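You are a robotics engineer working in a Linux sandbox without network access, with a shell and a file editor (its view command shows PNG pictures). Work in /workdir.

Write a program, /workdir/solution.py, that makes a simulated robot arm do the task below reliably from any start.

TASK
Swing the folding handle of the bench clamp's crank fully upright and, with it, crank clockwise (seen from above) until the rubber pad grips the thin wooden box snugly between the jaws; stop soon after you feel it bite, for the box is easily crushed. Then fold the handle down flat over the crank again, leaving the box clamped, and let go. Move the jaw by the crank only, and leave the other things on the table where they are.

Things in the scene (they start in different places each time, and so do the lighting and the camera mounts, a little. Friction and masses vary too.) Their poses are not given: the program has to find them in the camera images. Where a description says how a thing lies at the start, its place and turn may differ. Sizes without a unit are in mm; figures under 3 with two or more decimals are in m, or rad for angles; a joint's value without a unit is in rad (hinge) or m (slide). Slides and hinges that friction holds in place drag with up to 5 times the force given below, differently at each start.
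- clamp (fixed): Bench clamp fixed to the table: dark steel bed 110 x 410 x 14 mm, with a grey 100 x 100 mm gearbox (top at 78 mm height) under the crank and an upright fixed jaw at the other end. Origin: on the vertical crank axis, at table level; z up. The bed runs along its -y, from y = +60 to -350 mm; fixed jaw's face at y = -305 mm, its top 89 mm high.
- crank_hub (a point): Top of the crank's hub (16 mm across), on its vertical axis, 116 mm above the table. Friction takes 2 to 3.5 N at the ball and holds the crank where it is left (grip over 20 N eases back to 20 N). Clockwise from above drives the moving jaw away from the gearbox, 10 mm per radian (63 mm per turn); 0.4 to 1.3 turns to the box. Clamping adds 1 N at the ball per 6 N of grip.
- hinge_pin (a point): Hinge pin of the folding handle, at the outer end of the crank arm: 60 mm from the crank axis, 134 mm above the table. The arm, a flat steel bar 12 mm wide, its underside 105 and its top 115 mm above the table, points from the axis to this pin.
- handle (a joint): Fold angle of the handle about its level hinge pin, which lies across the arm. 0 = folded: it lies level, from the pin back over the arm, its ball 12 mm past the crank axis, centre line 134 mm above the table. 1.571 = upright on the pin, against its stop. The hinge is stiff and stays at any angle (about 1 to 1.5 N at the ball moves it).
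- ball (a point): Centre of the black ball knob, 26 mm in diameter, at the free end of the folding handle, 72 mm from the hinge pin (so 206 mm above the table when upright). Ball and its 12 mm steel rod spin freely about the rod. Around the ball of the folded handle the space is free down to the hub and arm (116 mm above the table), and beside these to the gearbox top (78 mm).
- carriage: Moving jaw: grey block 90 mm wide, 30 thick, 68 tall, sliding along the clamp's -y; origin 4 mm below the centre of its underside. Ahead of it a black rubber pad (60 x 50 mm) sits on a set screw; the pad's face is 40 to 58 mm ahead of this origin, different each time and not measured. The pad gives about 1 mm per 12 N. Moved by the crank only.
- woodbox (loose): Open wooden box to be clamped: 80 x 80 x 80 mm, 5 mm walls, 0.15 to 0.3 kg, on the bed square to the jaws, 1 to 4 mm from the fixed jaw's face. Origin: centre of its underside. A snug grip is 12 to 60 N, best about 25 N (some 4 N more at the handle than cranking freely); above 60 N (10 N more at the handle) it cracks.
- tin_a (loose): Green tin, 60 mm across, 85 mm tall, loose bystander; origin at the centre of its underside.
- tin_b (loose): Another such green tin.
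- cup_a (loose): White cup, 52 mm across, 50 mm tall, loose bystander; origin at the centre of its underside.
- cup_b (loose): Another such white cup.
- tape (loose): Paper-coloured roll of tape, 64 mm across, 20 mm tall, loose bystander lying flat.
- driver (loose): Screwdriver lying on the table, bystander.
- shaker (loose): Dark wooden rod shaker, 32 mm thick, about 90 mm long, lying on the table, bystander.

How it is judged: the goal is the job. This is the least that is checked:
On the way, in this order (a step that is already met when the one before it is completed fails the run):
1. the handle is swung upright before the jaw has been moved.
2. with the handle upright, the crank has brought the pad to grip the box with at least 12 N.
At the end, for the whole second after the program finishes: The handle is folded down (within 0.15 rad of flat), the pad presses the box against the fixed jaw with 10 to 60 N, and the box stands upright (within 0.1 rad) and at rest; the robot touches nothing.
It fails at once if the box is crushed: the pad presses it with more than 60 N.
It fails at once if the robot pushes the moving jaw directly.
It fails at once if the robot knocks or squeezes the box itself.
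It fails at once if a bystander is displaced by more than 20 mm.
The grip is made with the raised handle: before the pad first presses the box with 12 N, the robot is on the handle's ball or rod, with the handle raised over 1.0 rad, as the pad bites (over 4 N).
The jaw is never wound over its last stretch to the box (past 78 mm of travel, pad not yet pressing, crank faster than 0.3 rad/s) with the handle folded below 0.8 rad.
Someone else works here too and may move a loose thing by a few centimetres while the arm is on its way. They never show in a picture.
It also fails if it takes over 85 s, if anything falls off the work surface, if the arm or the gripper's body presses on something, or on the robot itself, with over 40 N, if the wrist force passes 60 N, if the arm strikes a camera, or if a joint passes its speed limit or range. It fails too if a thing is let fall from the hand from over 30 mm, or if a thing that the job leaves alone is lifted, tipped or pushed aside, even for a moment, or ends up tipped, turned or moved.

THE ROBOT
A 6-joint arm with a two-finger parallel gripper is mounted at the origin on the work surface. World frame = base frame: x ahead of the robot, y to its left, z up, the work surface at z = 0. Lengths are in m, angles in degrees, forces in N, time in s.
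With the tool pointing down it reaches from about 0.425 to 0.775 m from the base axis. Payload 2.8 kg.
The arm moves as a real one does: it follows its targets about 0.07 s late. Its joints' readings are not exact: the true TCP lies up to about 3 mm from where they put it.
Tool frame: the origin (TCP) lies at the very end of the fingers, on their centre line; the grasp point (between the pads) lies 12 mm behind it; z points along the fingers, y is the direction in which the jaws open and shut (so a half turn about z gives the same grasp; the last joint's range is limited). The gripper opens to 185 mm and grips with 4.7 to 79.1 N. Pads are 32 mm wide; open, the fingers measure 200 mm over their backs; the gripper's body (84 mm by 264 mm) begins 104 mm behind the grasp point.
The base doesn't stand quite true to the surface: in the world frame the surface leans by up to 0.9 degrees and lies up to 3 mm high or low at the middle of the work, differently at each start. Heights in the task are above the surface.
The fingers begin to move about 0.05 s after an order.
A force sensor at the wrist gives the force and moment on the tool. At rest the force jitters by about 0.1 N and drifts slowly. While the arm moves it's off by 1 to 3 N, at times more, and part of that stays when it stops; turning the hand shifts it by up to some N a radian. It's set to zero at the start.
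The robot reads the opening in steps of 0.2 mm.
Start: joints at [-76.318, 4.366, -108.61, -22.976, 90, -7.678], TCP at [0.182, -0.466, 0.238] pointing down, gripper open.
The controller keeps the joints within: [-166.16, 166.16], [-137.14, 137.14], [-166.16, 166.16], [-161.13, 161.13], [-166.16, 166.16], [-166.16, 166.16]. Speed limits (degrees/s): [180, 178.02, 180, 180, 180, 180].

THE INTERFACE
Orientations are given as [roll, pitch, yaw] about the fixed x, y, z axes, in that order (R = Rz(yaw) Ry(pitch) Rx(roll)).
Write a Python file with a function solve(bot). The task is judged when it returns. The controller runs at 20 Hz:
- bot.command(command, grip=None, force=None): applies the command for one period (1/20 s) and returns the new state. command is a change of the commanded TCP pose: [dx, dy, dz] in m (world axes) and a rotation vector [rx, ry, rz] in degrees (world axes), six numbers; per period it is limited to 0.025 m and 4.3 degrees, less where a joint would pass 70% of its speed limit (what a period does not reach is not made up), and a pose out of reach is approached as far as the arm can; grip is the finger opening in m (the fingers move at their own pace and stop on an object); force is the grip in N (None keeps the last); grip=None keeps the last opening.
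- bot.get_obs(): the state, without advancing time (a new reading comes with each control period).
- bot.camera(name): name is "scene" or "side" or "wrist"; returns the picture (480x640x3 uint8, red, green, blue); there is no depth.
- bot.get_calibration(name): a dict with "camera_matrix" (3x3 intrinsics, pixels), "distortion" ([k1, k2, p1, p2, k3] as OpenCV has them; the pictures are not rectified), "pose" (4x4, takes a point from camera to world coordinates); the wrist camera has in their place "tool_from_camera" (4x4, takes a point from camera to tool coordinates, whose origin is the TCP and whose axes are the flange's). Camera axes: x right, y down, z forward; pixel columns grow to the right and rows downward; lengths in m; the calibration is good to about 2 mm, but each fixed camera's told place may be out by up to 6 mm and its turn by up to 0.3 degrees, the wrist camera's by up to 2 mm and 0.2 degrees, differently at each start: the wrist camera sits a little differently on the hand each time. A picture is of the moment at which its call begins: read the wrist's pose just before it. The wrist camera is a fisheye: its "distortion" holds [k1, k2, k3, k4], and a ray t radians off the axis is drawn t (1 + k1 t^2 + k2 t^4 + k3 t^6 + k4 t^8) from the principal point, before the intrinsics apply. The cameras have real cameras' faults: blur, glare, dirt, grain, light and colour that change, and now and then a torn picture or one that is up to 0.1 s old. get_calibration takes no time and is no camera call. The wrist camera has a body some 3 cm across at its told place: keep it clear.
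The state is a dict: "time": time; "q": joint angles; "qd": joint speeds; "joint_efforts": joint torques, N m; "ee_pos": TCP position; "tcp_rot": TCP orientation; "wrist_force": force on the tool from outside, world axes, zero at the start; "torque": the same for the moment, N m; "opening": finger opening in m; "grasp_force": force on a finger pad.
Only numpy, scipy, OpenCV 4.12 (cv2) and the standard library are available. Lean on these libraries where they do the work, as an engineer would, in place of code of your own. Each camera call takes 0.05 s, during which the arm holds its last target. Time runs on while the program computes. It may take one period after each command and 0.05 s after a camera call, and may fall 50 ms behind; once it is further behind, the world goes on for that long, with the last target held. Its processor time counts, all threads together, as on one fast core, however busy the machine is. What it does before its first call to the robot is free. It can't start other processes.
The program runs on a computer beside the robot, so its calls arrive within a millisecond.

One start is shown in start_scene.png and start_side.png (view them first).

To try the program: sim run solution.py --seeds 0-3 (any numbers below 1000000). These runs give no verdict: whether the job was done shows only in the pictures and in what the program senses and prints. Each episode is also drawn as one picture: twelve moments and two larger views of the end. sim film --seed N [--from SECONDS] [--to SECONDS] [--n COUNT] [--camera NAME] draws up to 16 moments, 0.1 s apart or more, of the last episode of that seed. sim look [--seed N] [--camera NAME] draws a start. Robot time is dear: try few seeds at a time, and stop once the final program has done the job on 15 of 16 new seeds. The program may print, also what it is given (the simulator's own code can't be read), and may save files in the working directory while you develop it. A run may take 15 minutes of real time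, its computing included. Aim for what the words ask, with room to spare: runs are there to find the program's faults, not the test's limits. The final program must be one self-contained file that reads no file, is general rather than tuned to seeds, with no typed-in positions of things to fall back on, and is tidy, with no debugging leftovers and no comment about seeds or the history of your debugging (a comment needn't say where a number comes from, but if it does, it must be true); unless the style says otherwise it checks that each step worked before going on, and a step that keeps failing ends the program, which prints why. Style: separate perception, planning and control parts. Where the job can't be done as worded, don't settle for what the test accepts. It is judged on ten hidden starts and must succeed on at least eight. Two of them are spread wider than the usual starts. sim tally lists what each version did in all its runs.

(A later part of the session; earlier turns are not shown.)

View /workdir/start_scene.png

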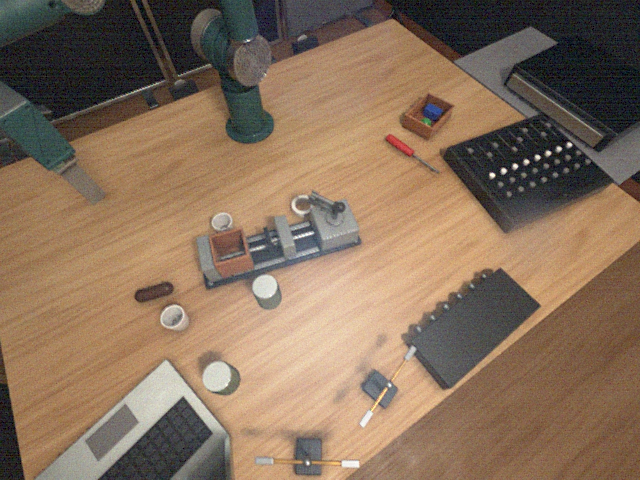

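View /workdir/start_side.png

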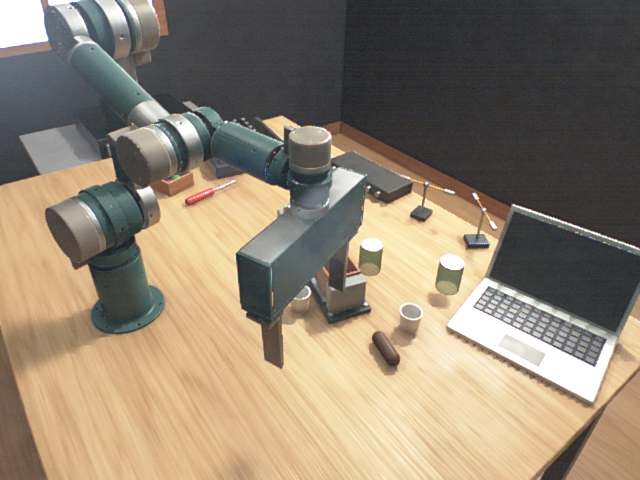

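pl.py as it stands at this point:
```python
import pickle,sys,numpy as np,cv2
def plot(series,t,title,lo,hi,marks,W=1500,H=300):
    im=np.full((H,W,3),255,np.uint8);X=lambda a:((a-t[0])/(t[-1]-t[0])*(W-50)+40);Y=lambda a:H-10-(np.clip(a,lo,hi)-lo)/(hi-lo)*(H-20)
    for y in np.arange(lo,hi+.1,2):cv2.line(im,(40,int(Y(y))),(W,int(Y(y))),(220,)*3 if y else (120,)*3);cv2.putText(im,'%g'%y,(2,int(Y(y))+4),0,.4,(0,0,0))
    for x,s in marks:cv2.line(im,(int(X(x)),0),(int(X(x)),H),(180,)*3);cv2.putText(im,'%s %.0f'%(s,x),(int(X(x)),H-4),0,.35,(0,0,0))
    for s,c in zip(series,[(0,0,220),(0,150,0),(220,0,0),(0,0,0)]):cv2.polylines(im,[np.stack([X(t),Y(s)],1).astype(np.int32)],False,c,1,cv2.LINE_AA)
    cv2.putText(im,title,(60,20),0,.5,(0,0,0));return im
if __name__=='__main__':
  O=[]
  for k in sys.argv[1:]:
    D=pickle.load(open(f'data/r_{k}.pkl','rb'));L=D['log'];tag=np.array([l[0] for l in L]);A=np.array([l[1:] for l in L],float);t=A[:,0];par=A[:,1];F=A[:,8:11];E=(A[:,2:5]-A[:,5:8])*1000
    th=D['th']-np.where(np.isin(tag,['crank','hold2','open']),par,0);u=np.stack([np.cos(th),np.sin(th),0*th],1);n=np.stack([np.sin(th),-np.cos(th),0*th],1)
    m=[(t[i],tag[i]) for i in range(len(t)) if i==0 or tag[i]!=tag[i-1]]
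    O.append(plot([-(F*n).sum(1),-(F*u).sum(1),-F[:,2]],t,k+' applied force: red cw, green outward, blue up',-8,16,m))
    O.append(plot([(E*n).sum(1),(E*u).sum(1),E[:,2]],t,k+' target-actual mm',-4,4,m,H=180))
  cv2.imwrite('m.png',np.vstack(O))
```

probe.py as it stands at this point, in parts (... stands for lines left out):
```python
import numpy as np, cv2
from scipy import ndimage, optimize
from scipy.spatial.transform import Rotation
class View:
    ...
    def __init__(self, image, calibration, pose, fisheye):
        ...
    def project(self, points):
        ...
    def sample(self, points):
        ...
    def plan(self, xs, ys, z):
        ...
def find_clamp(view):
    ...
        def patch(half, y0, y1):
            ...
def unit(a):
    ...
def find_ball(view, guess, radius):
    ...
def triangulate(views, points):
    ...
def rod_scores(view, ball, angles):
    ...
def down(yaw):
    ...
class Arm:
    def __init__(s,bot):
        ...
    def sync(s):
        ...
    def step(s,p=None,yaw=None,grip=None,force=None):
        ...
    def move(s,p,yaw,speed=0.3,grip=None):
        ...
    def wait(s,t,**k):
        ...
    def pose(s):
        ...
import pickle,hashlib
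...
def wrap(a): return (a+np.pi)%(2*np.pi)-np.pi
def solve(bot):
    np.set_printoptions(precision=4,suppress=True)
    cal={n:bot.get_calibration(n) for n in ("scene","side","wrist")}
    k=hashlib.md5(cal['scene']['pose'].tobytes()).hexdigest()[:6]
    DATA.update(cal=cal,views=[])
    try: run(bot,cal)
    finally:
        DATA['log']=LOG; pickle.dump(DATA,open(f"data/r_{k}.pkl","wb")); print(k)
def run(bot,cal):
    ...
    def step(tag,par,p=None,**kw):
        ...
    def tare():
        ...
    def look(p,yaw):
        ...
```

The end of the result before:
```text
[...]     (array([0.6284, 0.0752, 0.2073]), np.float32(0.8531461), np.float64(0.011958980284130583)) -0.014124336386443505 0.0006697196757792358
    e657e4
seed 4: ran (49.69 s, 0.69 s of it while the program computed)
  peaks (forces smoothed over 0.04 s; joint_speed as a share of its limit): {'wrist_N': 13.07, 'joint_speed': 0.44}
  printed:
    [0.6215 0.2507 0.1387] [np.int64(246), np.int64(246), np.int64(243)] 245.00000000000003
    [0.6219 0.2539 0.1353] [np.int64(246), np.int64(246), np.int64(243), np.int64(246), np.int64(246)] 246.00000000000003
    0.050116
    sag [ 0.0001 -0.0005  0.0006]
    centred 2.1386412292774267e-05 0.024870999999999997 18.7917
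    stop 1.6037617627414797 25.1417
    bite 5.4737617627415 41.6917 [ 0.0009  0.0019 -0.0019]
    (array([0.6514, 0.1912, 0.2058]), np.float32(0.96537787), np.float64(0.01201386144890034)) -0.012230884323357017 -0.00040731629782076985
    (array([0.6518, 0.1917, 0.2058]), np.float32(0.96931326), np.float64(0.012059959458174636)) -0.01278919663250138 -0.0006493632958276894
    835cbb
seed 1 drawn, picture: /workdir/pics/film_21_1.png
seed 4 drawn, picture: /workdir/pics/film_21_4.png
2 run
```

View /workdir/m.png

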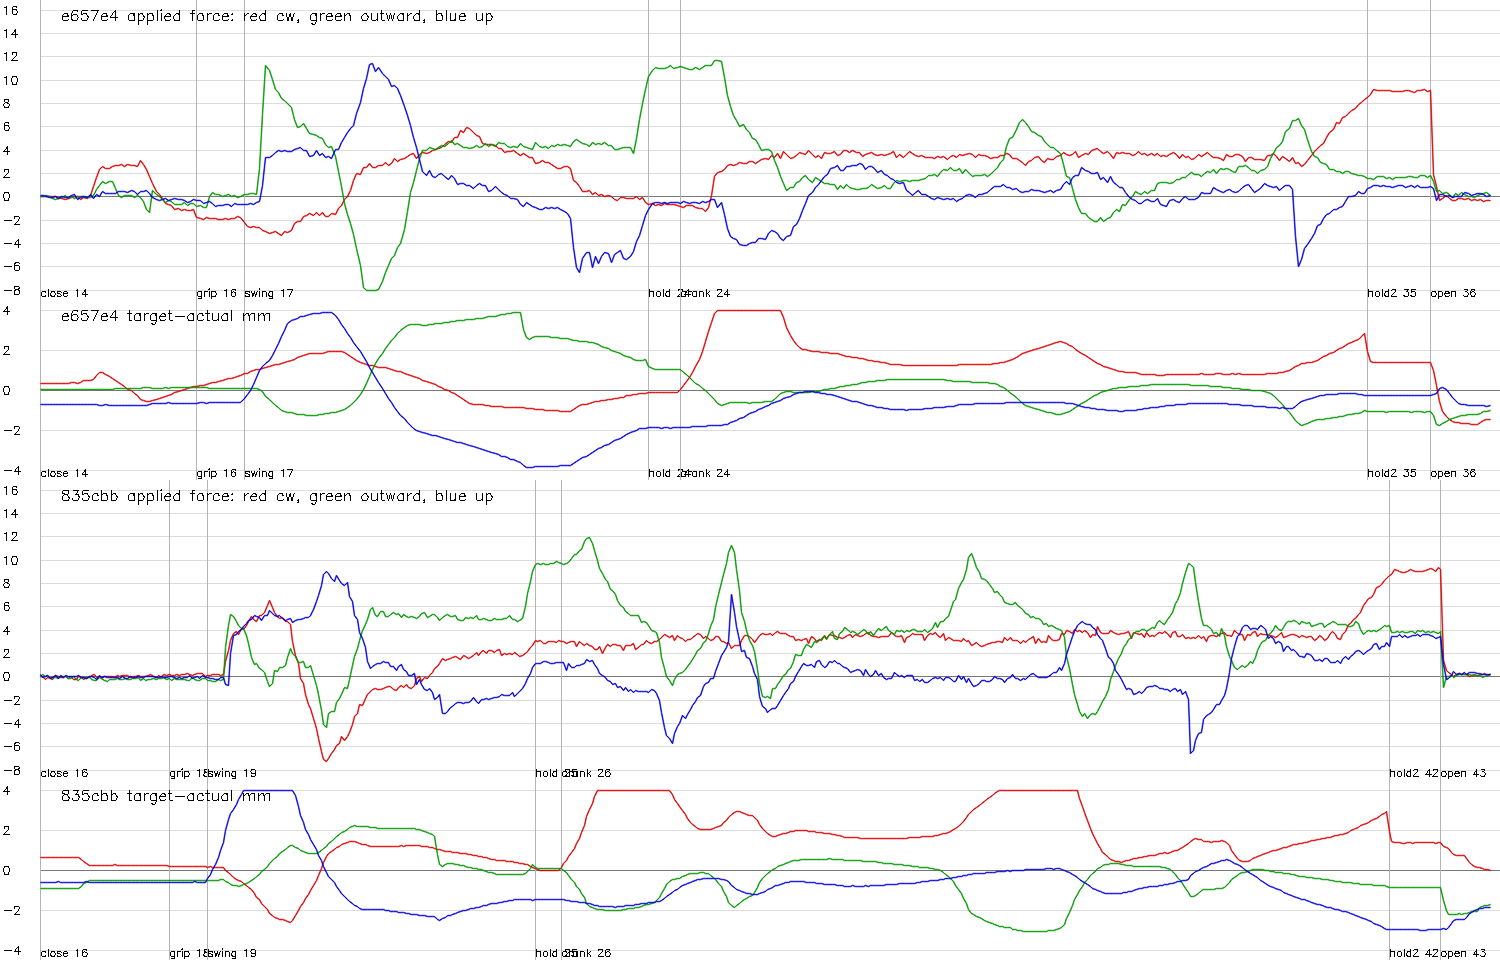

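```bash
cd /workdir; cat > solution.py <<'E'
"""Clamp a wooden box: raise the crank's folding handle, crank until the pad bites, fold it again.

The scene camera finds the clamp, the wrist camera finds the handle, and the wrist force
sensor guides the swing, the cranking and the fold. Units: m, rad, N, s.
"""
from collections import deque
from dataclasses import dataclass

import cv2
import numpy as np
from scipy import ndimage, optimize
from scipy.spatial.transform import Rotation

# The clamp, from its description.
BALL_RADIUS = 0.013
HANDLE_LENGTH = 0.072
CRANK_RADIUS = 0.060
PIN_HEIGHT = 0.134
UPRIGHT = np.pi / 2
GRIP_PER_NEWTON = 6.0       # grip on the box per newton of extra force at the ball
GRIP_PER_RADIAN = 120.0     # grip on the box per radian of crank, once the pad touches
SNUG_GRIP = 25.0
HELD_GRIP = 20.0            # a firmer grip eases back to this
MAX_WIND = 1.6 * 2 * np.pi

PERIOD = 0.05
UP = np.array([0.0, 0.0, 1.0])


class StepFailed(Exception):
    """A step of the job did not work; the message says why."""


def heading(angle):
    """Level unit vector at this angle from the world's x axis."""
    return np.array([np.cos(angle), np.sin(angle), 0.0])


def bearing(vector):
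    return np.arctan2(vector[1], vector[0])


def wrap(angle):
    return (angle + np.pi) % (2 * np.pi) - np.pi


# ---------------------------------------------------------------------------- perception

@dataclass
class View:
    """A picture with the camera model and the pose it was taken from."""
    image: np.ndarray
    calibration: dict
    pose: np.ndarray
    fisheye: bool

    @property
    def eye(self):
        return self.pose[:3, 3]

    def sample(self, points):
        """The picture's colours at a grid of world points."""
        matrix = np.asarray(self.calibration["camera_matrix"], float)
        distortion = np.asarray(self.calibration["distortion"], float)
        local = ((points - self.eye) @ self.pose[:3, :3]).reshape(-1, 1, 3)
        if self.fisheye:
            pixels = cv2.fisheye.distortPoints(local[..., :2] / local[..., 2:], matrix, distortion)
        else:
            pixels = cv2.projectPoints(local, np.zeros(3), np.zeros(3), matrix, distortion)[0]
        pixels = pixels.reshape(*points.shape[:2], 2).astype(np.float32)
        colours = cv2.remap(self.image, pixels, None, cv2.INTER_CUBIC, borderMode=cv2.BORDER_REPLICATE)
        return np.maximum(colours, 0)

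    def plan(self, xs, ys, z):
        """The picture redrawn on the level plane at height z."""
        x, y = np.meshgrid(xs, ys)
        return self.sample(np.stack([x, y, np.full_like(x, z)], -1))


def take_view(bot, name):
    """The median of three pictures, against grain and torn frames. The arm must be at rest."""
    calibration = bot.get_calibration(name)
    if name == "wrist":
        state = bot.get_obs()
        tool = np.eye(4)
        tool[:3, :3] = Rotation.from_euler("xyz", state["tcp_rot"], degrees=True).as_matrix()
        tool[:3, 3] = state["ee_pos"]
        pose = tool @ calibration["tool_from_camera"]
    else:
        pose = np.asarray(calibration["pose"])
    image = np.median([bot.camera(name) for _ in range(3)], axis=0).astype(np.float32)
    return View(image, calibration, pose, name == "wrist")


def find_clamps(view):
    """Likely places of the crank axis (at the folded handle's height), best first.

    Matches the clamp's pattern (grey gearbox, brown box, grey jaw, bare table around)
    at every turn against a plan of the table in front of the robot.
    """
    cell, top, middle = 0.005, 0.083, 0.145
    xs, ys = np.arange(0.1, 1.0, cell), np.arange(-0.6, 0.6, cell)
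    plan = cv2.GaussianBlur(view.plan(xs, ys, top), (0, 0), 0.6) + 4
    gx, gy = np.meshgrid(xs, ys)

    def in_reach(x, y):
        return (np.abs(np.hypot(x, y) - 0.575) < 0.225) & (np.abs(y) < x)

    table = in_reach(gx, gy)
    warmth, light = np.log(plan[..., 0] / plan[..., 2]), np.log(plan[..., 1])
    grey = np.clip(1.4 - 1.6 * warmth / np.median(warmth[table]), 0, 1)
    dark = np.clip((np.median(light[table]) - light - 0.2) / 0.5, 0, 1)
    not_table, brown = np.maximum(grey, dark), dark * (1 - grey)

    u, v = np.meshgrid(*[np.arange(-46, 47) * cell] * 2)
    matches = []
    for yaw in np.radians(np.arange(0, 360, 4)):
        x = u * np.cos(yaw) + v * np.sin(yaw)
        y = v * np.cos(yaw) - u * np.sin(yaw) - middle

        def patch(half_width, start, end):
            return (np.abs(x) < half_width) & (y > start) & (y < end)

        gearbox, jaw, box, bed, around = (
            (mask / mask.sum()).astype(np.float32) for mask in (
                patch(0.05, -0.05, 0.05), patch(0.045, -0.33, -0.305), patch(0.04, -0.30, -0.225),
                patch(0.045, -0.30, -0.05), patch(0.11, -0.37, 0.09) & ~patch(0.055, -0.34, 0.055)))
        score = (cv2.filter2D(grey, -1, gearbox + 0.6 * (jaw - box))
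                 + cv2.filter2D(not_table, -1, bed - 2 * around)
                 + cv2.filter2D(brown, -1, 0.6 * box))
        axis_x, axis_y = gx - middle * np.sin(yaw), gy + middle * np.cos(yaw)
        best = np.where(in_reach(axis_x, axis_y), score, -np.inf).argmax()
        matches.append((score.flat[best], np.array([axis_x.flat[best], axis_y.flat[best], PIN_HEIGHT])))

    places = []
    for score, place in sorted(matches, key=lambda match: -match[0]):
        if len(places) < 4 and all(np.linalg.norm(place - other) > 0.06 for _, other in places):
            places.append((score + find_ball(view, place, 0.03)[1], place))
    return [place for _, place in sorted(places, key=lambda match: -match[0])]


def find_ball(view, guess, radius):
    """The dark disc of the ball's size within radius of guess.

    Returns the point on its line of sight at the guess's height, and a score up to 1.
    """
    cell = 0.0005
    ahead = (guess - view.eye) / np.linalg.norm(guess - view.eye)
    right = np.cross(ahead, view.pose[:3, 1])
    right /= np.linalg.norm(right)
    above = np.cross(ahead, right)
    half = int((radius + BALL_RADIUS + 0.008) / cell)
    u, v = np.meshgrid(*[np.arange(-half, half + 1) * cell] * 2)
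    grey = view.sample(guess + u[..., None] * right + v[..., None] * above).mean(-1)
    light = cv2.GaussianBlur(np.log(grey + 20), (0, 0), 1.6)
    slope_v, slope_u = np.gradient(light)

    # Blur and glare eat a little into the dark disc.
    size = (BALL_RADIUS - 0.0008) / cell
    angles = np.linspace(0, 2 * np.pi, 48, endpoint=False)
    rays = np.stack([np.cos(angles), np.sin(angles)], 1)
    score = np.zeros_like(light)
    for du, dv in rays:
        rise = np.tanh((slope_u * du + slope_v * dv) / 0.04).astype(np.float32)
        shift = np.float32([[1, 0, -size * du], [0, 1, -size * dv]])
        score += cv2.warpAffine(rise, shift, rise.shape) / len(rays)
    score[np.hypot(u, v) > radius] = -1
    centre = np.array(np.unravel_index(score.argmax(), score.shape)[::-1], float)

    radii = size + np.arange(-6, 6.1, 0.5)
    spokes = centre + rays[:, None] * radii[None, :, None]
    rise = np.gradient(ndimage.map_coordinates(light, [spokes[..., 1], spokes[..., 0]]), axis=1)
    rim = centre + rays * radii[rise.argmax(1)][:, None]
    centre = optimize.least_squares(lambda c: np.linalg.norm(rim - c, axis=1) - size, centre, loss="cauchy").x

    sight = guess + cell * ((centre[0] - half) * right + (centre[1] - half) * above) - view.eye
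    return view.eye + sight * (guess[2] - view.eye[2]) / sight[2], float(score.max())


def triangulate(views, points):
    """The point nearest to each view's line of sight through its point."""
    across = []
    for view, point in zip(views, points):
        sight = point - view.eye
        across.append(np.eye(3) - np.outer(sight, sight) / (sight @ sight))
    sides = [matrix @ point for matrix, point in zip(across, points)]
    return np.linalg.lstsq(np.vstack(across), np.concatenate(sides), rcond=None)[0]


def rod_scores(view, ball, angles):
    """For each direction, how clearly two edges a rod's width apart run level from the ball."""
    half = 70
    span = np.arange(-half, half + 1) * 0.001
    light = cv2.GaussianBlur(np.log(view.plan(ball[0] + span, ball[1] + span, ball[2]) + 20), (0, 0), 0.7)
    along, across = np.meshgrid(np.arange(17, 63, 1.5), np.arange(-9.0, 10.0), indexing="ij")
    scores = []
    for angle in angles:
        x = half + along * np.cos(angle) - across * np.sin(angle)
        y = half + along * np.sin(angle) + across * np.cos(angle)
        strip = cv2.remap(light, x.astype(np.float32), y.astype(np.float32), cv2.INTER_LINEAR)
        edge = np.sqrt((np.tanh(np.diff(strip, axis=1) / 0.06).mean(0) ** 2).mean(-1))
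        scores.append(np.sqrt(edge[1:7].mean() * edge[-7:-1].mean()))
    return np.array(scores)


def find_rod(views, ball):
    """Direction from the folded handle's ball to its pin, by the vote of all views."""
    angles = np.radians(np.arange(0, 360, 1.0))
    votes = sum(rod_scores(view, find_ball(view, ball, 0.016)[0], angles) for view in views)
    return angles[ndimage.gaussian_filter1d(votes, 1.0, mode="wrap").argmax()]


# ------------------------------------------------------------------------------ planning

GRASP_DEPTH = 0.014         # the ball's centre lies this far behind the fingertips
CLEARANCE = 0.035           # height of the fingertips over the ball's centre when clear of it


@dataclass
class Handle:
    """The handle's geometry in terms of the TCP that holds its ball."""
    pin: np.ndarray
    angle: float            # direction of the crank arm, from the axis to the pin

    @property
    def clockwise(self):
        return heading(self.angle - np.pi / 2)

    def rod(self, fold):
        """Unit vector from the pin to the ball."""
        return np.sin(fold) * UP - np.cos(fold) * heading(self.angle)

    def rising(self, fold):
        """Unit vector along which the ball moves as the handle rises."""
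        return np.cos(fold) * UP + np.sin(fold) * heading(self.angle)

    def ball(self, fold):
        return self.pin + HANDLE_LENGTH * self.rod(fold)


def grasp_yaw(ball, angle):
    """Hand yaw that shuts the jaws along the hinge pin, with the last joint near mid range."""
    return bearing(ball) + wrap(2 * (angle - bearing(ball))) / 2


def viewpoint(ball, yaw, setback=0.03):
    """TCP position from which the wrist camera sees the ball past the gripper's body."""
    return ball + CLEARANCE * UP - setback * heading(yaw)


def lever(fold):
    """How far the ball is from the crank axis, towards the pin."""
    return CRANK_RADIUS - HANDLE_LENGTH * np.cos(fold)


def fit_axis(path, guess):
    """Centre of the circle along which the hand has cranked."""
    path = np.asarray(path)[:, :2]
    fit = optimize.least_squares(lambda c: np.linalg.norm(path - c, axis=1) - CRANK_RADIUS, guess[:2])
    return np.array([*fit.x, guess[2]])


# ------------------------------------------------------------------------------- control

YIELD = 3e-5                # how far the hand gives way per period and newton of unwanted force
FORCE_LIMIT = 40.0
HOLD_FORCE = 25.0
OPEN = 0.06


class Arm:
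    """Moves the hand, pointing down, and reads the force that it applies."""

    def __init__(self, bot):
        self.bot = bot
        self.state = bot.get_obs()
        self.target = self.position
        self.yaw = np.radians(self.state["tcp_rot"][2])
        self._sent = self.position, Rotation.from_euler("xyz", self.state["tcp_rot"], degrees=True)
        self._recent = deque([self.target] * 3, maxlen=3)
        self._trim = np.zeros(3)
        self._zero = np.zeros(3)

    @property
    def position(self):
        return np.array(self.state["ee_pos"])

    @property
    def push(self):
        """The force that the hand applies to what it touches."""
        return self._zero - np.asarray(self.state["wrist_force"])

    def step(self, target=None, trim=False, grip=None, force=None):
        """One control period. With trim, the lag that joint friction causes is integrated away."""
        if trim:
            due = 0.4 * self._recent[0] + 0.6 * self._recent[1]
            self._trim = np.clip(self._trim + 0.2 * (due - self.position), -0.006, 0.006)
        if target is not None:
            self.target = target
        self._recent.append(self.target)
        position = self.target + self._trim
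        rotation = Rotation.from_euler("xyz", [np.pi, 0, self.yaw])
        turn = (rotation * self._sent[1].inv()).as_rotvec(degrees=True)
        self.state = self.bot.command(np.r_[position - self._sent[0], turn], grip=grip, force=force)
        self._sent = position, rotation
        if np.linalg.norm(self.push) > FORCE_LIMIT:
            raise StepFailed("the force on the hand grew too large")

    def wait(self, seconds, **orders):
        """Holds still; returns the mean push."""
        pushes = []
        for _ in range(round(seconds / PERIOD)):
            self.step(**orders)
            pushes.append(self.push)
        return np.mean(pushes, axis=0)

    def move(self, target, yaw=None, speed=0.3, **orders):
        """A smooth straight move."""
        start, start_yaw = self.target, self.yaw
        turn = 0.0 if yaw is None else yaw - start_yaw
        duration = max(np.linalg.norm(target - start) / speed, abs(turn) / 1.35, 0.25) * np.pi / 2
        for phase in np.linspace(0, np.pi, int(np.ceil(duration / PERIOD)) + 1)[1:]:
            share = (1 - np.cos(phase)) / 2
            self.yaw = start_yaw + share * turn
            self.step(start + share * (target - start), **orders)

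    def tare(self):
        self._zero = self._zero - self.wait(0.3)

    def look(self, target, yaw):
        self.move(target, yaw)
        self.wait(0.35)
        return take_view(self.bot, "wrist")

    def check_hold(self):
        if not 0.021 < self.state["opening"] < 0.029:
            raise StepFailed(f"the ball is not in the hand (opening {self.state['opening'] * 1000:.0f} mm)")


def grasp(arm, ball, angle, side_push=0.0):
    """Closes on the ball along the hinge pin, giving way sideways so that the crank stays put."""
    clockwise = heading(angle - np.pi / 2)
    arm.move(ball + CLEARANCE * UP, grasp_yaw(ball, angle), grip=OPEN)
    while arm.state["opening"] > OPEN + 0.03:
        arm.step()
    arm.move(ball - GRASP_DEPTH * UP + 0.0005 * side_push * clockwise, speed=0.08, trim=True, grip=0.042)
    arm.wait(0.3, trim=True)
    arm.tare()
    orders = [(opening, 5.0) for opening in np.linspace(0.038, 0.020, 28)] + [(0.0, HOLD_FORCE)] * 8
    for opening, force in orders:
        error = np.clip(side_push - arm.push @ clockwise, -4, 4 if force == HOLD_FORCE or not side_push else 1)
        arm.step(arm.target + YIELD * error * clockwise, trim=True, grip=opening, force=force)
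    arm.check_hold()


def release(arm):
    arm.wait(0.6, grip=OPEN)
    arm.move(arm.target + (GRASP_DEPTH + CLEARANCE) * UP, speed=0.12)


def swing(arm, angle, start, end, side_push=0.0):
    """Swings the held handle from one of its stops until it meets the other.

    The hand gives way along the rod and along the pin. side_push leans the ball clockwise,
    which keeps a loaded crank from unwinding.
    """
    handle = Handle(np.zeros(3), angle)
    handle.pin = arm.target - handle.ball(start)
    sense, span = np.sign(end - start), abs(end - start)
    done, drags = 0.0, []
    while done < span + 0.25:
        near_stop = done > span - 0.12
        done += PERIOD * (0.09 if near_stop else min(0.04 + 1.5 * done, 0.3))
        fold = start + sense * done
        arm.step(handle.ball(fold), trim=True)
        arm.check_hold()
        rod, clockwise = handle.rod(fold), handle.clockwise
        lean = side_push * np.clip(lever(fold) / 0.02, -1, 1)
        handle.pin = handle.pin + YIELD * ((lean - arm.push @ clockwise) * clockwise - (arm.push @ rod) * rod)
        drag = sense * arm.push @ handle.rising(fold)
        if not near_stop:
            drags.append(drag)
        elif drag > np.median(drags[-30:]) + 4.0:
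            return
    raise StepFailed("the handle never met its stop")


def crank_until_snug(arm, angle):
    """Cranks clockwise until the force at the ball has risen by what a snug grip adds.

    The hand leans the handle outwards on its stop, and corrects the circle's centre by feel.
    Returns that centre and the grip reached.
    """
    lean, snug_rise = 4.0, SNUG_GRIP / GRIP_PER_NEWTON
    axis = arm.target - CRANK_RADIUS * heading(angle)
    wound, rise = 0.0, 0.0
    path, winds, drags = [], [], []
    while wound < MAX_WIND:
        wound += PERIOD * (0.18 if rise > 1.5 else min(0.05 + 2 * wound, 0.4))
        outward, clockwise = heading(angle - wound), heading(angle - wound - np.pi / 2)
        arm.step(axis + CRANK_RADIUS * outward, trim=True)
        arm.check_hold()
        axis = axis + YIELD * ((lean - arm.push @ outward) * outward - arm.push[2] * UP)
        path.append(arm.position)
        winds.append(wound)
        drags.append(arm.push @ clockwise)
        if wound < 0.7:
            continue
        first, last = np.searchsorted(winds, [max(wound - 1.5, 0.15), wound - 0.35])
        free_drag = np.median(drags[first:last])
        rise = np.mean(drags[-3:]) - free_drag
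        if rise > snug_rise:
            # A bite stays when the hand stops; a passing error of the sensor does not.
            rise = arm.wait(0.4) @ clockwise - free_drag
            if rise > 0.7 * snug_rise:
                return fit_axis(path, axis), rise * GRIP_PER_NEWTON
    raise StepFailed("the pad never bit")


# ------------------------------------------------------------------------------- the job

BALL_SEEN = 0.35            # least score of find_ball that counts as a sighting


def locate_handle(arm, scene):
    """The folded handle's ball and the crank arm's direction."""
    for place in find_clamps(scene)[:3]:
        yaw = bearing(place) - np.pi / 2
        views = [arm.look(viewpoint(place, yaw, 0.14) + 0.025 * UP, yaw), arm.look(viewpoint(place, yaw), yaw)]
        points, scores = zip(*(find_ball(view, place, 0.04) for view in views))
        ball = triangulate(views, points)
        if np.mean(scores) < BALL_SEEN or abs(ball[2] - PIN_HEIGHT) > 0.02:
            arm.move(arm.target + 0.04 * UP)
            continue
        ball[2] += 0.3 * (PIN_HEIGHT - ball[2])
        views.append(scene)
        # Looking from the grasp's own yaw shows the rod squarely above the crank arm.
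        yaw = grasp_yaw(ball, find_rod(views, ball))
        views.append(arm.look(viewpoint(ball, yaw), yaw))
        return find_ball(views[-1], ball, 0.012)[0], find_rod(views, ball)
    raise StepFailed("the crank's ball was not found")


def sight_ball(arm, guess, angle):
    """Looks for the ball near where it should be."""
    yaw = grasp_yaw(guess, angle)
    for setback in (0.03, 0.06):
        ball, score = find_ball(arm.look(viewpoint(guess, yaw, setback), yaw), guess, 0.025)
        if score > BALL_SEEN:
            return ball
    raise StepFailed("the ball is not where it was left")


def take_ball(arm, ball, angle, side_push=0.0):
    """Grasps the ball; after a miss, looks again and has one more try."""
    try:
        grasp(arm, ball, angle, side_push)
    except StepFailed:
        release(arm)
        grasp(arm, sight_ball(arm, ball, angle), angle, side_push)


def clamp_box(arm):
    scene = take_view(arm.bot, "scene")
    arm.move(arm.target + 0.04 * (UP + heading(0)))
    ball, angle = locate_handle(arm, scene)

    take_ball(arm, ball, angle)
    folded_height = arm.position[2]
    swing(arm, angle, 0.0, UPRIGHT)
    if arm.position[2] - folded_height < HANDLE_LENGTH - 0.012:
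        raise StepFailed("the handle stuck before it was upright")

    axis, grip = crank_until_snug(arm, angle)
    print(f"the pad bit; grip about {grip:.0f} N")

    # Let the crank settle, and take the ball again with the jaws along the hinge pin.
    ball = arm.position + GRASP_DEPTH * UP
    release(arm)
    ball = sight_ball(arm, ball, bearing(ball - axis))
    angle = bearing(ball - axis)
    take_ball(arm, ball, angle, side_push=3.5)
    upright_height = arm.position[2]
    swing(arm, angle, UPRIGHT, 0.0, side_push=3.5)
    drop = upright_height - arm.position[2]
    release(arm)
    if drop < HANDLE_LENGTH - 0.007:
        raise StepFailed("the handle stuck before it was flat")
    print("the handle is folded and the box is clamped")


def solve(bot):
    arm = Arm(bot)
    try:
        clamp_box(arm)
    except StepFailed as failure:
        print(f"stopped: {failure}")
        bot.command(np.zeros(6), grip=OPEN)
E
cat > harness.py <<'E'

import sys,pickle,hashlib
_solve=solve
class Spy:
    def __init__(s,b): s.b=b;s.log=[];s.views=[];s.notes={}
    def __getattr__(s,n): return getattr(s.b,n)
    def command(s,c,grip=None,force=None):
        o=s.b.command(c,grip=grip,force=force);f=sys._getframe(1);arm=f.f_locals.get('self')
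        while f:
            n=f.f_code.co_name
            if n=='clamp_box': s.notes.update({k:v for k,v in f.f_locals.items() if k not in('arm','scene')})
            f=f.f_back
        f=sys._getframe(1)
        while f:
            n=f.f_code.co_name;L=f.f_locals
            if n in('grasp','swing','crank_until_snug'):
                s.log.append((n[:5],o['time'],L['angle']-L.get('wound',0),*arm.target,*o['ee_pos'],*(arm._zero-o['wrist_force']),o['opening'],L.get('fold',0),*o['wrist_force']));break
            if n=='release': s.log.append(('rel',o['time'],s.log[-1][2],*arm.target,*o['ee_pos'],*(arm._zero-o['wrist_force']),o['opening'],0,*o['wrist_force']));break
            f=f.f_back
        s.arm=arm or s.arm
        return o
_tv=take_view
def take_view(bot,name):
    v=_tv(bot,name);bot.views.append((v.image.astype(np.uint8),v.calibration,v.pose,v.fisheye));return v
def solve(bot):
    k=hashlib.md5(bot.get_calibration('scene')['pose'].tobytes()).hexdigest()[:6];s=Spy(bot)
    try:
        _solve(s)
        N=s.notes
        if 'axis' in N and s.arm.yaw is not None:
            b=N['axis']-0.012*heading(N['angle']);b[2]=N['folded_height']+GRASP_DEPTH
            for e in(.03,.08): s.arm.look(viewpoint(b,s.arm.yaw,e),s.arm.yaw)
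            N['final']=b
    finally:
        pickle.dump(dict(log=s.log,views=s.views,notes=s.notes),open(f'data/r_{k}.pkl','wb'));print('KEY',k)
E
cat > pl2.py <<'E'
import pickle,sys,numpy as np,cv2
from pl import plot
from solution import *
O=[];TH=[]
for k in sys.argv[1:]:
    D=pickle.load(open(f'data/r_{k}.pkl','rb'));L=D['log'];tag=np.array([l[0] for l in L]);A=np.array([l[1:] for l in L],float);t=A[:,0];th=A[:,1];F=A[:,8:11];P=A[:,5:8];E=(A[:,2:5]-P)*1000
    u=np.stack([np.cos(th),np.sin(th),0*th],1);n=np.stack([np.sin(th),-np.cos(th),0*th],1)
    I=[i for i in range(len(t)) if i==0 or tag[i]!=tag[i-1]];m=[(t[i],tag[i]) for i in I];N=D['notes']
    S=[np.arange(a,b) for a,b in zip(I,I[1:]+[len(t)])];sw=[s for s in S if tag[s[0]]=='swing'];cr=[s for s in S if tag[s[0]]=='crank']
    lat=np.zeros(len(t))
    for s in sw: lat[s]=(P[s]-P[s[0]])@n[s[0]]*1000
    O.append(plot([(F*n).sum(1),(F*u).sum(1),F[:,2],lat],t,k+' applied force: red cw, green outward, blue up; black lateral mm',-8,14,m,W=1800,H=280))
    if 'final' not in N: print(k,'incomplete');continue
    V=[View(v[0].astype(np.float32),*v[1:]) for v in D['views']]
    c=cr[0];f=(F*n).sum(1)[c];a=np.unwrap(np.arctan2(*(P[c]-N['axis'])[:,1::-1].T));w=a[0]-a
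    base=np.median(f[(w>w[-1]-1.5)&(w<w[-1]-.35)]);r=(w>w[-1]-.3)&(f>base+1.2);wb=np.median(w[r]-(f[r]-base)/18);bite=a[0]-wb
    fin=find_rod(V[-2:],N['final']);pts=[find_ball(v,N['final'],.02)[0] for v in V[-2:]]
    s=sw[0];sw_turn=wrap(bearing(P[s[-1]]-N['axis'])-th[s[0]])
    print(k,'free %.1f wound %.2f peak %.0f(ang %.0f) settled %.0f regrasp %.0f final %.0f N| swingturn %.1f deg, rise %.1f drop %.1f, endz %.1f ballz %.1f fold@stop %.2f %.2f maxF %.0f t %.0f'%(base,w[-1],(f.max()-base)*6,(w[-1]-wb)*108,wrap(bite-N['angle'])*108,wrap(bite-bearing(P[sw[1][0]]-N['axis']))*108,wrap(bite-fin)*108,np.degrees(sw_turn),(P[s[-1],2]-P[s[0],2])*1e3,N['drop']*1e3,(P[sw[1][-1],2]-P[s[0],2])*1e3,(triangulate(V[-2:],pts)[2]-N['final'][2])*1e3,A[s[-1],12],A[sw[1][-1],12],np.linalg.norm(F,axis=1).max(),t[-1]))
cv2.imwrite('m.png',np.vstack(O[:6]))
E
cat > go.sh <<'E'
cat solution.py harness.py > probe.py; sim run probe.py --seeds $1 > out.txt; grep -v "drawn\|printed" out.txt; python3 pl2.py $(grep KEY out.txt | awk '{print $2}')
E
bash go.sh 0-2
```

View /workdir/m.png

```text
seed 0: ran (54.56 s, 1.01 s of it while the program computed)
  peaks (forces smoothed over 0.04 s; joint_speed as a share of its limit): {'wrist_N': 18.64, 'joint_speed': 0.44}
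    the pad bit; grip about 30 N
    the handle is folded and the box is clamped
    KEY 296db8
seed 1: ran (49.41 s, 1.01 s of it while the program computed)
  peaks (forces smoothed over 0.04 s; joint_speed as a share of its limit): {'wrist_N': 35.02, 'joint_speed': 0.44}
    the pad bit; grip about 26 N
    the handle is folded and the box is clamped
    KEY e657e4
seed 2: ran (57.11 s, 1.01 s of it while the program computed)
  peaks (forces smoothed over 0.04 s; joint_speed as a share of its limit): {'wrist_N': 20.17, 'joint_speed': 0.44}
    the pad bit; grip about 28 N
    the handle is folded and the box is clamped
    KEY 4f1e9f
3 run
296db8 free 3.4 wound 5.28 peak 31(ang 30) settled 10 regrasp 12 final 9 N| swingturn 1.7 deg, rise 72.5 drop 73.7, endz -1.9 ballz 2.5 fold@stop 1.61 -0.07 maxF 19 t 51
e657e4 free 3.4 wound 3.61 peak 27(ang 28) settled 14 regrasp 18 final 13 N| swingturn 2.5 deg, rise 73.5 drop 73.5, endz -1.3 ballz 1.5 fold@stop 1.64 -0.04 maxF 37 t 46
4f1e9f free 3.4 wound 5.16 peak 29(ang 28) settled 13 regrasp 17 final 14 N| swingturn -0.7 deg, rise 71.5 drop 74.2, endz -2.1 ballz 1.2 fold@stop 1.63 -0.04 maxF 21 t 54
```

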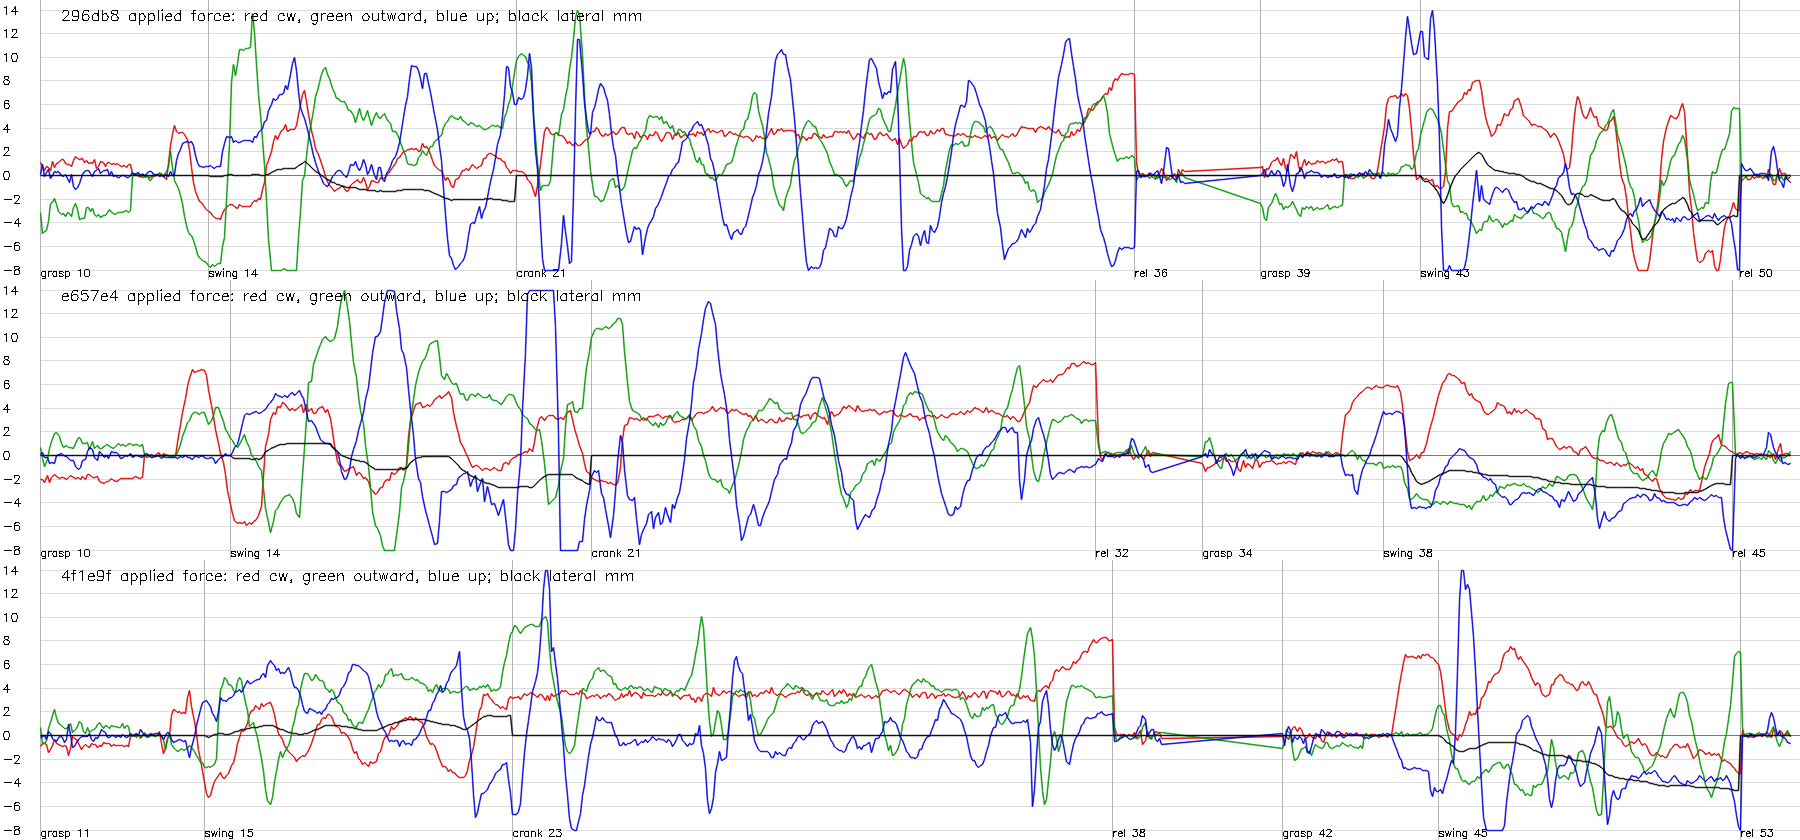

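```bash
cd /workdir; python3 - <<'E'
s=open('solution.py').read()
a=s.index('@dataclass\nclass Handle'); b=s.index('def grasp_yaw')
s=s[:a]+'''@dataclass
class Hinge:
    """The handle's hinge, placed by the TCP that holds the ball."""
    pin: np.ndarray
    angle: float            # direction of the crank arm, from the axis to the pin

    def rod(self, fold):
        """Unit vector from the pin to the ball."""
        return np.sin(fold) * UP - np.cos(fold) * heading(self.angle)

    def rising(self, fold):
        """Unit vector along which the ball moves as the handle rises."""
        return self.rod(fold + np.pi / 2)

    def fold_at(self, position):
        offset = position - self.pin
        return np.arctan2(offset[2], -offset @ heading(self.angle))


def clockwise(angle):
    """Unit vector along which the pin moves as the crank tightens."""
    return heading(angle - np.pi / 2)


'''+s[b:]
a=s.index('def lever'); b=s.index('# ------------------------------------------------------------------------------- the job')
s=s[:a]+'''def tightening_sense(fold):
    """+1 where a clockwise push on the ball tightens the crank, -1 once the ball is past the axis."""
    lever = CRANK_RADIUS - HANDLE_LENGTH * np.cos(fold)
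    return np.clip(lever / 0.008, -1, 1)


def fit_axis(path, guess):
    """Centre of the circle along which the hand has cranked; guess holds it while the arc is short."""
    path = np.asarray(path)[:, :2]

    def misfit(centre):
        return np.r_[np.linalg.norm(path - centre, axis=1) - CRANK_RADIUS, centre - guess[:2]]

    return np.array([*optimize.least_squares(misfit, guess[:2]).x, guess[2]])


# ------------------------------------------------------------------------------- control

FORCE_GAIN_P = 8e-5         # m per N
FORCE_GAIN_I = 5e-5         # m per N and period
FORCE_LIMIT = 40.0
HOLD_FORCE = 25.0
OPEN = 0.06
STOP_LEAN = 4.0             # outward push that keeps the raised handle on its stop
FOLD_LEAN = 4.5             # sideways push that keeps the loaded crank from unwinding


class Arm:
    """Moves the hand, pointing down, and reads the force that it applies."""

    def __init__(self, bot):
        self.bot = bot
        self.state = bot.get_obs()
        self.target = self.position
        self.yaw = np.radians(self.state["tcp_rot"][2])
        self._rotation = Rotation.from_euler("xyz", self.state["tcp_rot"], degrees=True)
        self._zero = np.zeros(3)
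        self._shortfall = np.zeros(3)

    @property
    def position(self):
        return np.array(self.state["ee_pos"])

    @property
    def push(self):
        """The force that the hand applies to what it touches."""
        return self._zero - np.asarray(self.state["wrist_force"])

    def step(self, shift=(0.0, 0.0, 0.0), grip=None, force=None):
        """One control period."""
        rotation = Rotation.from_euler("xyz", [np.pi, 0, self.yaw])
        turn = (rotation * self._rotation.inv()).as_rotvec(degrees=True)
        self.state = self.bot.command(np.r_[shift, turn], grip=grip, force=force)
        self.target, self._rotation = self.target + shift, rotation
        if np.linalg.norm(self.push) > FORCE_LIMIT:
            raise StepFailed("the force on the hand grew too large")

    def comply(self, velocity, pushes, **orders):
        """One period at this velocity, regulating the push along each (direction, newtons) given."""
        shortfall = sum((wanted - self.push @ direction) * direction for direction, wanted in pushes)
        shift = FORCE_GAIN_I * shortfall + FORCE_GAIN_P * (shortfall - self._shortfall)
        self._shortfall = shortfall
        self.step(velocity * PERIOD + shift, **orders)

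    def wait(self, seconds, **orders):
        """Holds still; returns the mean push."""
        pushes = []
        for _ in range(round(seconds / PERIOD)):
            self.step(**orders)
            pushes.append(self.push)
        return np.mean(pushes, axis=0)

    def move(self, target, yaw=None, speed=0.3, **orders):
        """A smooth straight move."""
        start, start_yaw = self.target, self.yaw
        turn = 0.0 if yaw is None else yaw - start_yaw
        duration = max(np.linalg.norm(target - start) / speed, abs(turn) / 1.35, 0.25) * np.pi / 2
        for phase in np.linspace(0, np.pi, int(np.ceil(duration / PERIOD)) + 1)[1:]:
            share = (1 - np.cos(phase)) / 2
            self.yaw = start_yaw + share * turn
            self.step(start + share * (target - start) - self.target, **orders)

    def settle(self, goal):
        """Makes up the millimetres that joint friction leaves after a move."""
        for _ in range(10):
            self.step(0.25 * (goal - self.position))
        self.wait(0.15)

    def tare(self):
        self._zero = self._zero - self.wait(0.3)
        self._shortfall = np.zeros(3)

    def look(self, target, yaw):
        self.move(target, yaw)
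        self.wait(0.35)
        return take_view(self.bot, "wrist")

    def check_hold(self):
        if not 0.021 < self.state["opening"] < 0.029:
            raise StepFailed(f"the ball is not in the hand (opening {self.state['opening'] * 1000:.0f} mm)")


def grasp(arm, ball, angle, lean=0.0):
    """Closes on the ball along the hinge pin, giving way sideways so that the crank stays put.

    With a lean, the finger that pushes the ball clockwise touches it first.
    """
    side = clockwise(angle)
    goal = ball - GRASP_DEPTH * UP + (0.002 if lean else 0.0) * side
    arm.move(ball + CLEARANCE * UP, grasp_yaw(ball, angle), grip=OPEN)
    arm.move(goal, speed=0.08, grip=0.042)
    arm.settle(goal)
    arm.tare()
    for opening in np.linspace(0.038, 0.020, 28):
        arm.comply(0.0, [(side, min(lean, arm.push @ side + 0.5) if lean else 0.0)], grip=opening, force=5.0)
    for _ in range(8):
        arm.comply(0.0, [(side, lean)], grip=0.0, force=HOLD_FORCE)
    arm.check_hold()


def release(arm):
    arm.wait(0.6, grip=OPEN)
    arm.move(arm.target + (GRASP_DEPTH + CLEARANCE) * UP, speed=0.12)


def swing(arm, angle, start, end, lean=0.0):
    """Swings the held handle from one of its stops until it meets the other.

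    The hand gives way along the rod and along the pin, where it pushes with lean
    in the sense that tightens the crank.
    """
    hinge = Hinge(arm.position, angle)
    hinge.pin = hinge.pin - HANDLE_LENGTH * hinge.rod(start)
    sense, drags = np.sign(end - start), []
    for elapsed in np.arange(0, 14, PERIOD):
        fold = hinge.fold_at(arm.position)
        left = sense * (end - fold)
        forward = sense * hinge.rising(fold)
        speed = min(0.004 + 0.015 * elapsed, 0.02, 0.007 + 0.1 * max(left - 0.08, 0))
        arm.comply(speed * forward, [(hinge.rod(fold), 0.0), (clockwise(angle), lean * tightening_sense(fold))])
        arm.check_hold()
        if left > 0.1:
            drags.append(arm.push @ forward)
        elif arm.push @ forward > np.median(drags[-30:]) + 4.0:
            return
        if left < -0.25:
            break
    raise StepFailed("the handle did not meet its stop")


def turn_crank(arm, axis, speed):
    """One period of cranking clockwise at speed (of the ball), with the handle held on its stop.

    Returns the clockwise force at the ball.
    """
    angle = bearing(arm.position - axis)
    arm.comply(speed * clockwise(angle), [(heading(angle), STOP_LEAN), (UP, 0.0)])
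    arm.check_hold()
    return arm.push @ clockwise(bearing(arm.position - axis))


def crank_until_snug(arm, angle):
    """Cranks until the force at the ball has risen by what a snug grip adds.

    Returns the crank axis, the force that cranking freely took, and the grip reached.
    """
    snug_rise = SNUG_GRIP / GRIP_PER_NEWTON
    axis = first_axis = arm.position - CRANK_RADIUS * heading(angle)
    path, winds, drags = [arm.position], [0.0], [0.0]
    wound = rise = 0.0
    for tick, elapsed in enumerate(np.arange(0, 40, PERIOD)):
        drags.append(turn_crank(arm, axis, 0.011 if rise > 1.5 else min(0.004 + 0.02 * elapsed, 0.024)))
        wound += wrap(bearing(path[-1] - axis) - bearing(arm.position - axis))
        path.append(arm.position)
        winds.append(max(wound, winds[-1]))
        if tick % 10 == 9:
            axis = fit_axis(path, first_axis)
        if wound > MAX_WIND:
            break
        if wound < 0.7:
            continue
        first, last = np.searchsorted(winds, [max(wound - 1.5, 0.15), wound - 0.35])
        free_drag = np.median(drags[first:last])
        rise = np.mean(drags[-3:]) - free_drag
        if rise > snug_rise:
            # A bite stays when the hand stops; a passing error of the sensor does not.
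            rise = np.mean([turn_crank(arm, axis, 0.0) for _ in range(8)]) - free_drag
            if rise > 0.7 * snug_rise:
                return axis, free_drag, rise * GRIP_PER_NEWTON
    raise StepFailed("the pad never bit")


def unload_crank(arm, axis):
    """Lets the crank ease back under the hand; let go suddenly, it would overshoot and lose grip."""
    for _ in range(40):
        if turn_crank(arm, axis, -0.006) < 0.8:
            return


def confirm_grip(arm, axis, free_drag):
    """Leans on the crank with the force that the held grip takes, making up any that was lost."""
    start = arm.position
    while np.linalg.norm(arm.position - start) < CRANK_RADIUS * SNUG_GRIP / GRIP_PER_RADIAN:
        if turn_crank(arm, axis, 0.006) > free_drag + HELD_GRIP / GRIP_PER_NEWTON:
            return
    raise StepFailed("the grip on the box did not hold")


'''+s[b:]
s=s.replace('side_push=0.0','lean=0.0').replace('angle, side_push)','angle, lean)').replace('side_push=3.5','lean=FOLD_LEAN').replace('from collections import deque\n','')
s=s.replace('axis, grip = crank','axis, free_drag, grip = crank').replace('''    ball = arm.position + GRASP_DEPTH * UP
''','''    unload_crank(arm, axis)
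    ball = arm.position + GRASP_DEPTH * UP
''').replace('''    upright_height = arm.position[2]
''','''    confirm_grip(arm, axis, free_drag)
    angle = bearing(arm.position - axis)
    upright_height = arm.position[2]
''')
open('solution.py','w').write(s)
h=open('harness.py').read()
h=h.replace("('grasp','swing','crank_until_snug')","('grasp','swing','crank_until_snug','unload_crank','confirm_grip')").replace("L['angle']-L.get('wound',0)","bearing(arm.position-L['axis']) if 'axis' in L else L['angle']")
open('harness.py','w').write(h)
p=open('pl2.py').read()
p=p.replace("wrap(bite-N['angle'])*108","wrap(bite-bearing(N['ball']-N['axis']))*108")
open('pl2.py','w').write(p)
E
bash go.sh 0-2
```

View /workdir/m.png

```text
seed 0: ran (56.86 s, 1.01 s of it while the program computed)
  peaks (forces smoothed over 0.04 s; joint_speed as a share of its limit): {'wrist_N': 11.25, 'joint_speed': 0.44}
    the pad bit; grip about 28 N
    the handle is folded and the box is clamped
    KEY 296db8
seed 1: ran (51.86 s, 1.01 s of it while the program computed)
  peaks (forces smoothed over 0.04 s; joint_speed as a share of its limit): {'wrist_N': 10.14, 'joint_speed': 0.44}
    the pad bit; grip about 27 N
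    the handle is folded and the box is clamped
    KEY e657e4
seed 2: ran (59.66 s, 1.01 s of it while the program computed)
  peaks (forces smoothed over 0.04 s; joint_speed as a share of its limit): {'wrist_N': 11.97, 'joint_speed': 0.44}
    the pad bit; grip about 28 N
    the handle is folded and the box is clamped
    KEY 4f1e9f
3 run
296db8 free 3.6 wound 5.26 peak 28(ang 27) settled 10 regrasp 15 final 11 N| swingturn 1.2 deg, rise 72.6 drop 73.3, endz -1.4 ballz 1.6 fold@stop 1.61 -0.02 maxF 11 t 54
e657e4 free 3.6 wound 3.64 peak 28(ang 28) settled 12 regrasp 19 final 14 N| swingturn 3.0 deg, rise 73.9 drop 73.2, endz -1.5 ballz 2.6 fold@stop 1.60 -0.01 maxF 10 t 49
4f1e9f free 3.5 wound 5.17 peak 28(ang 27) settled 12 regrasp 18 final 13 N| swingturn -0.7 deg, rise 72.2 drop 74.2, endz -2.0 ballz 2.0 fold@stop 1.62 -0.03 maxF 13 t 57
```

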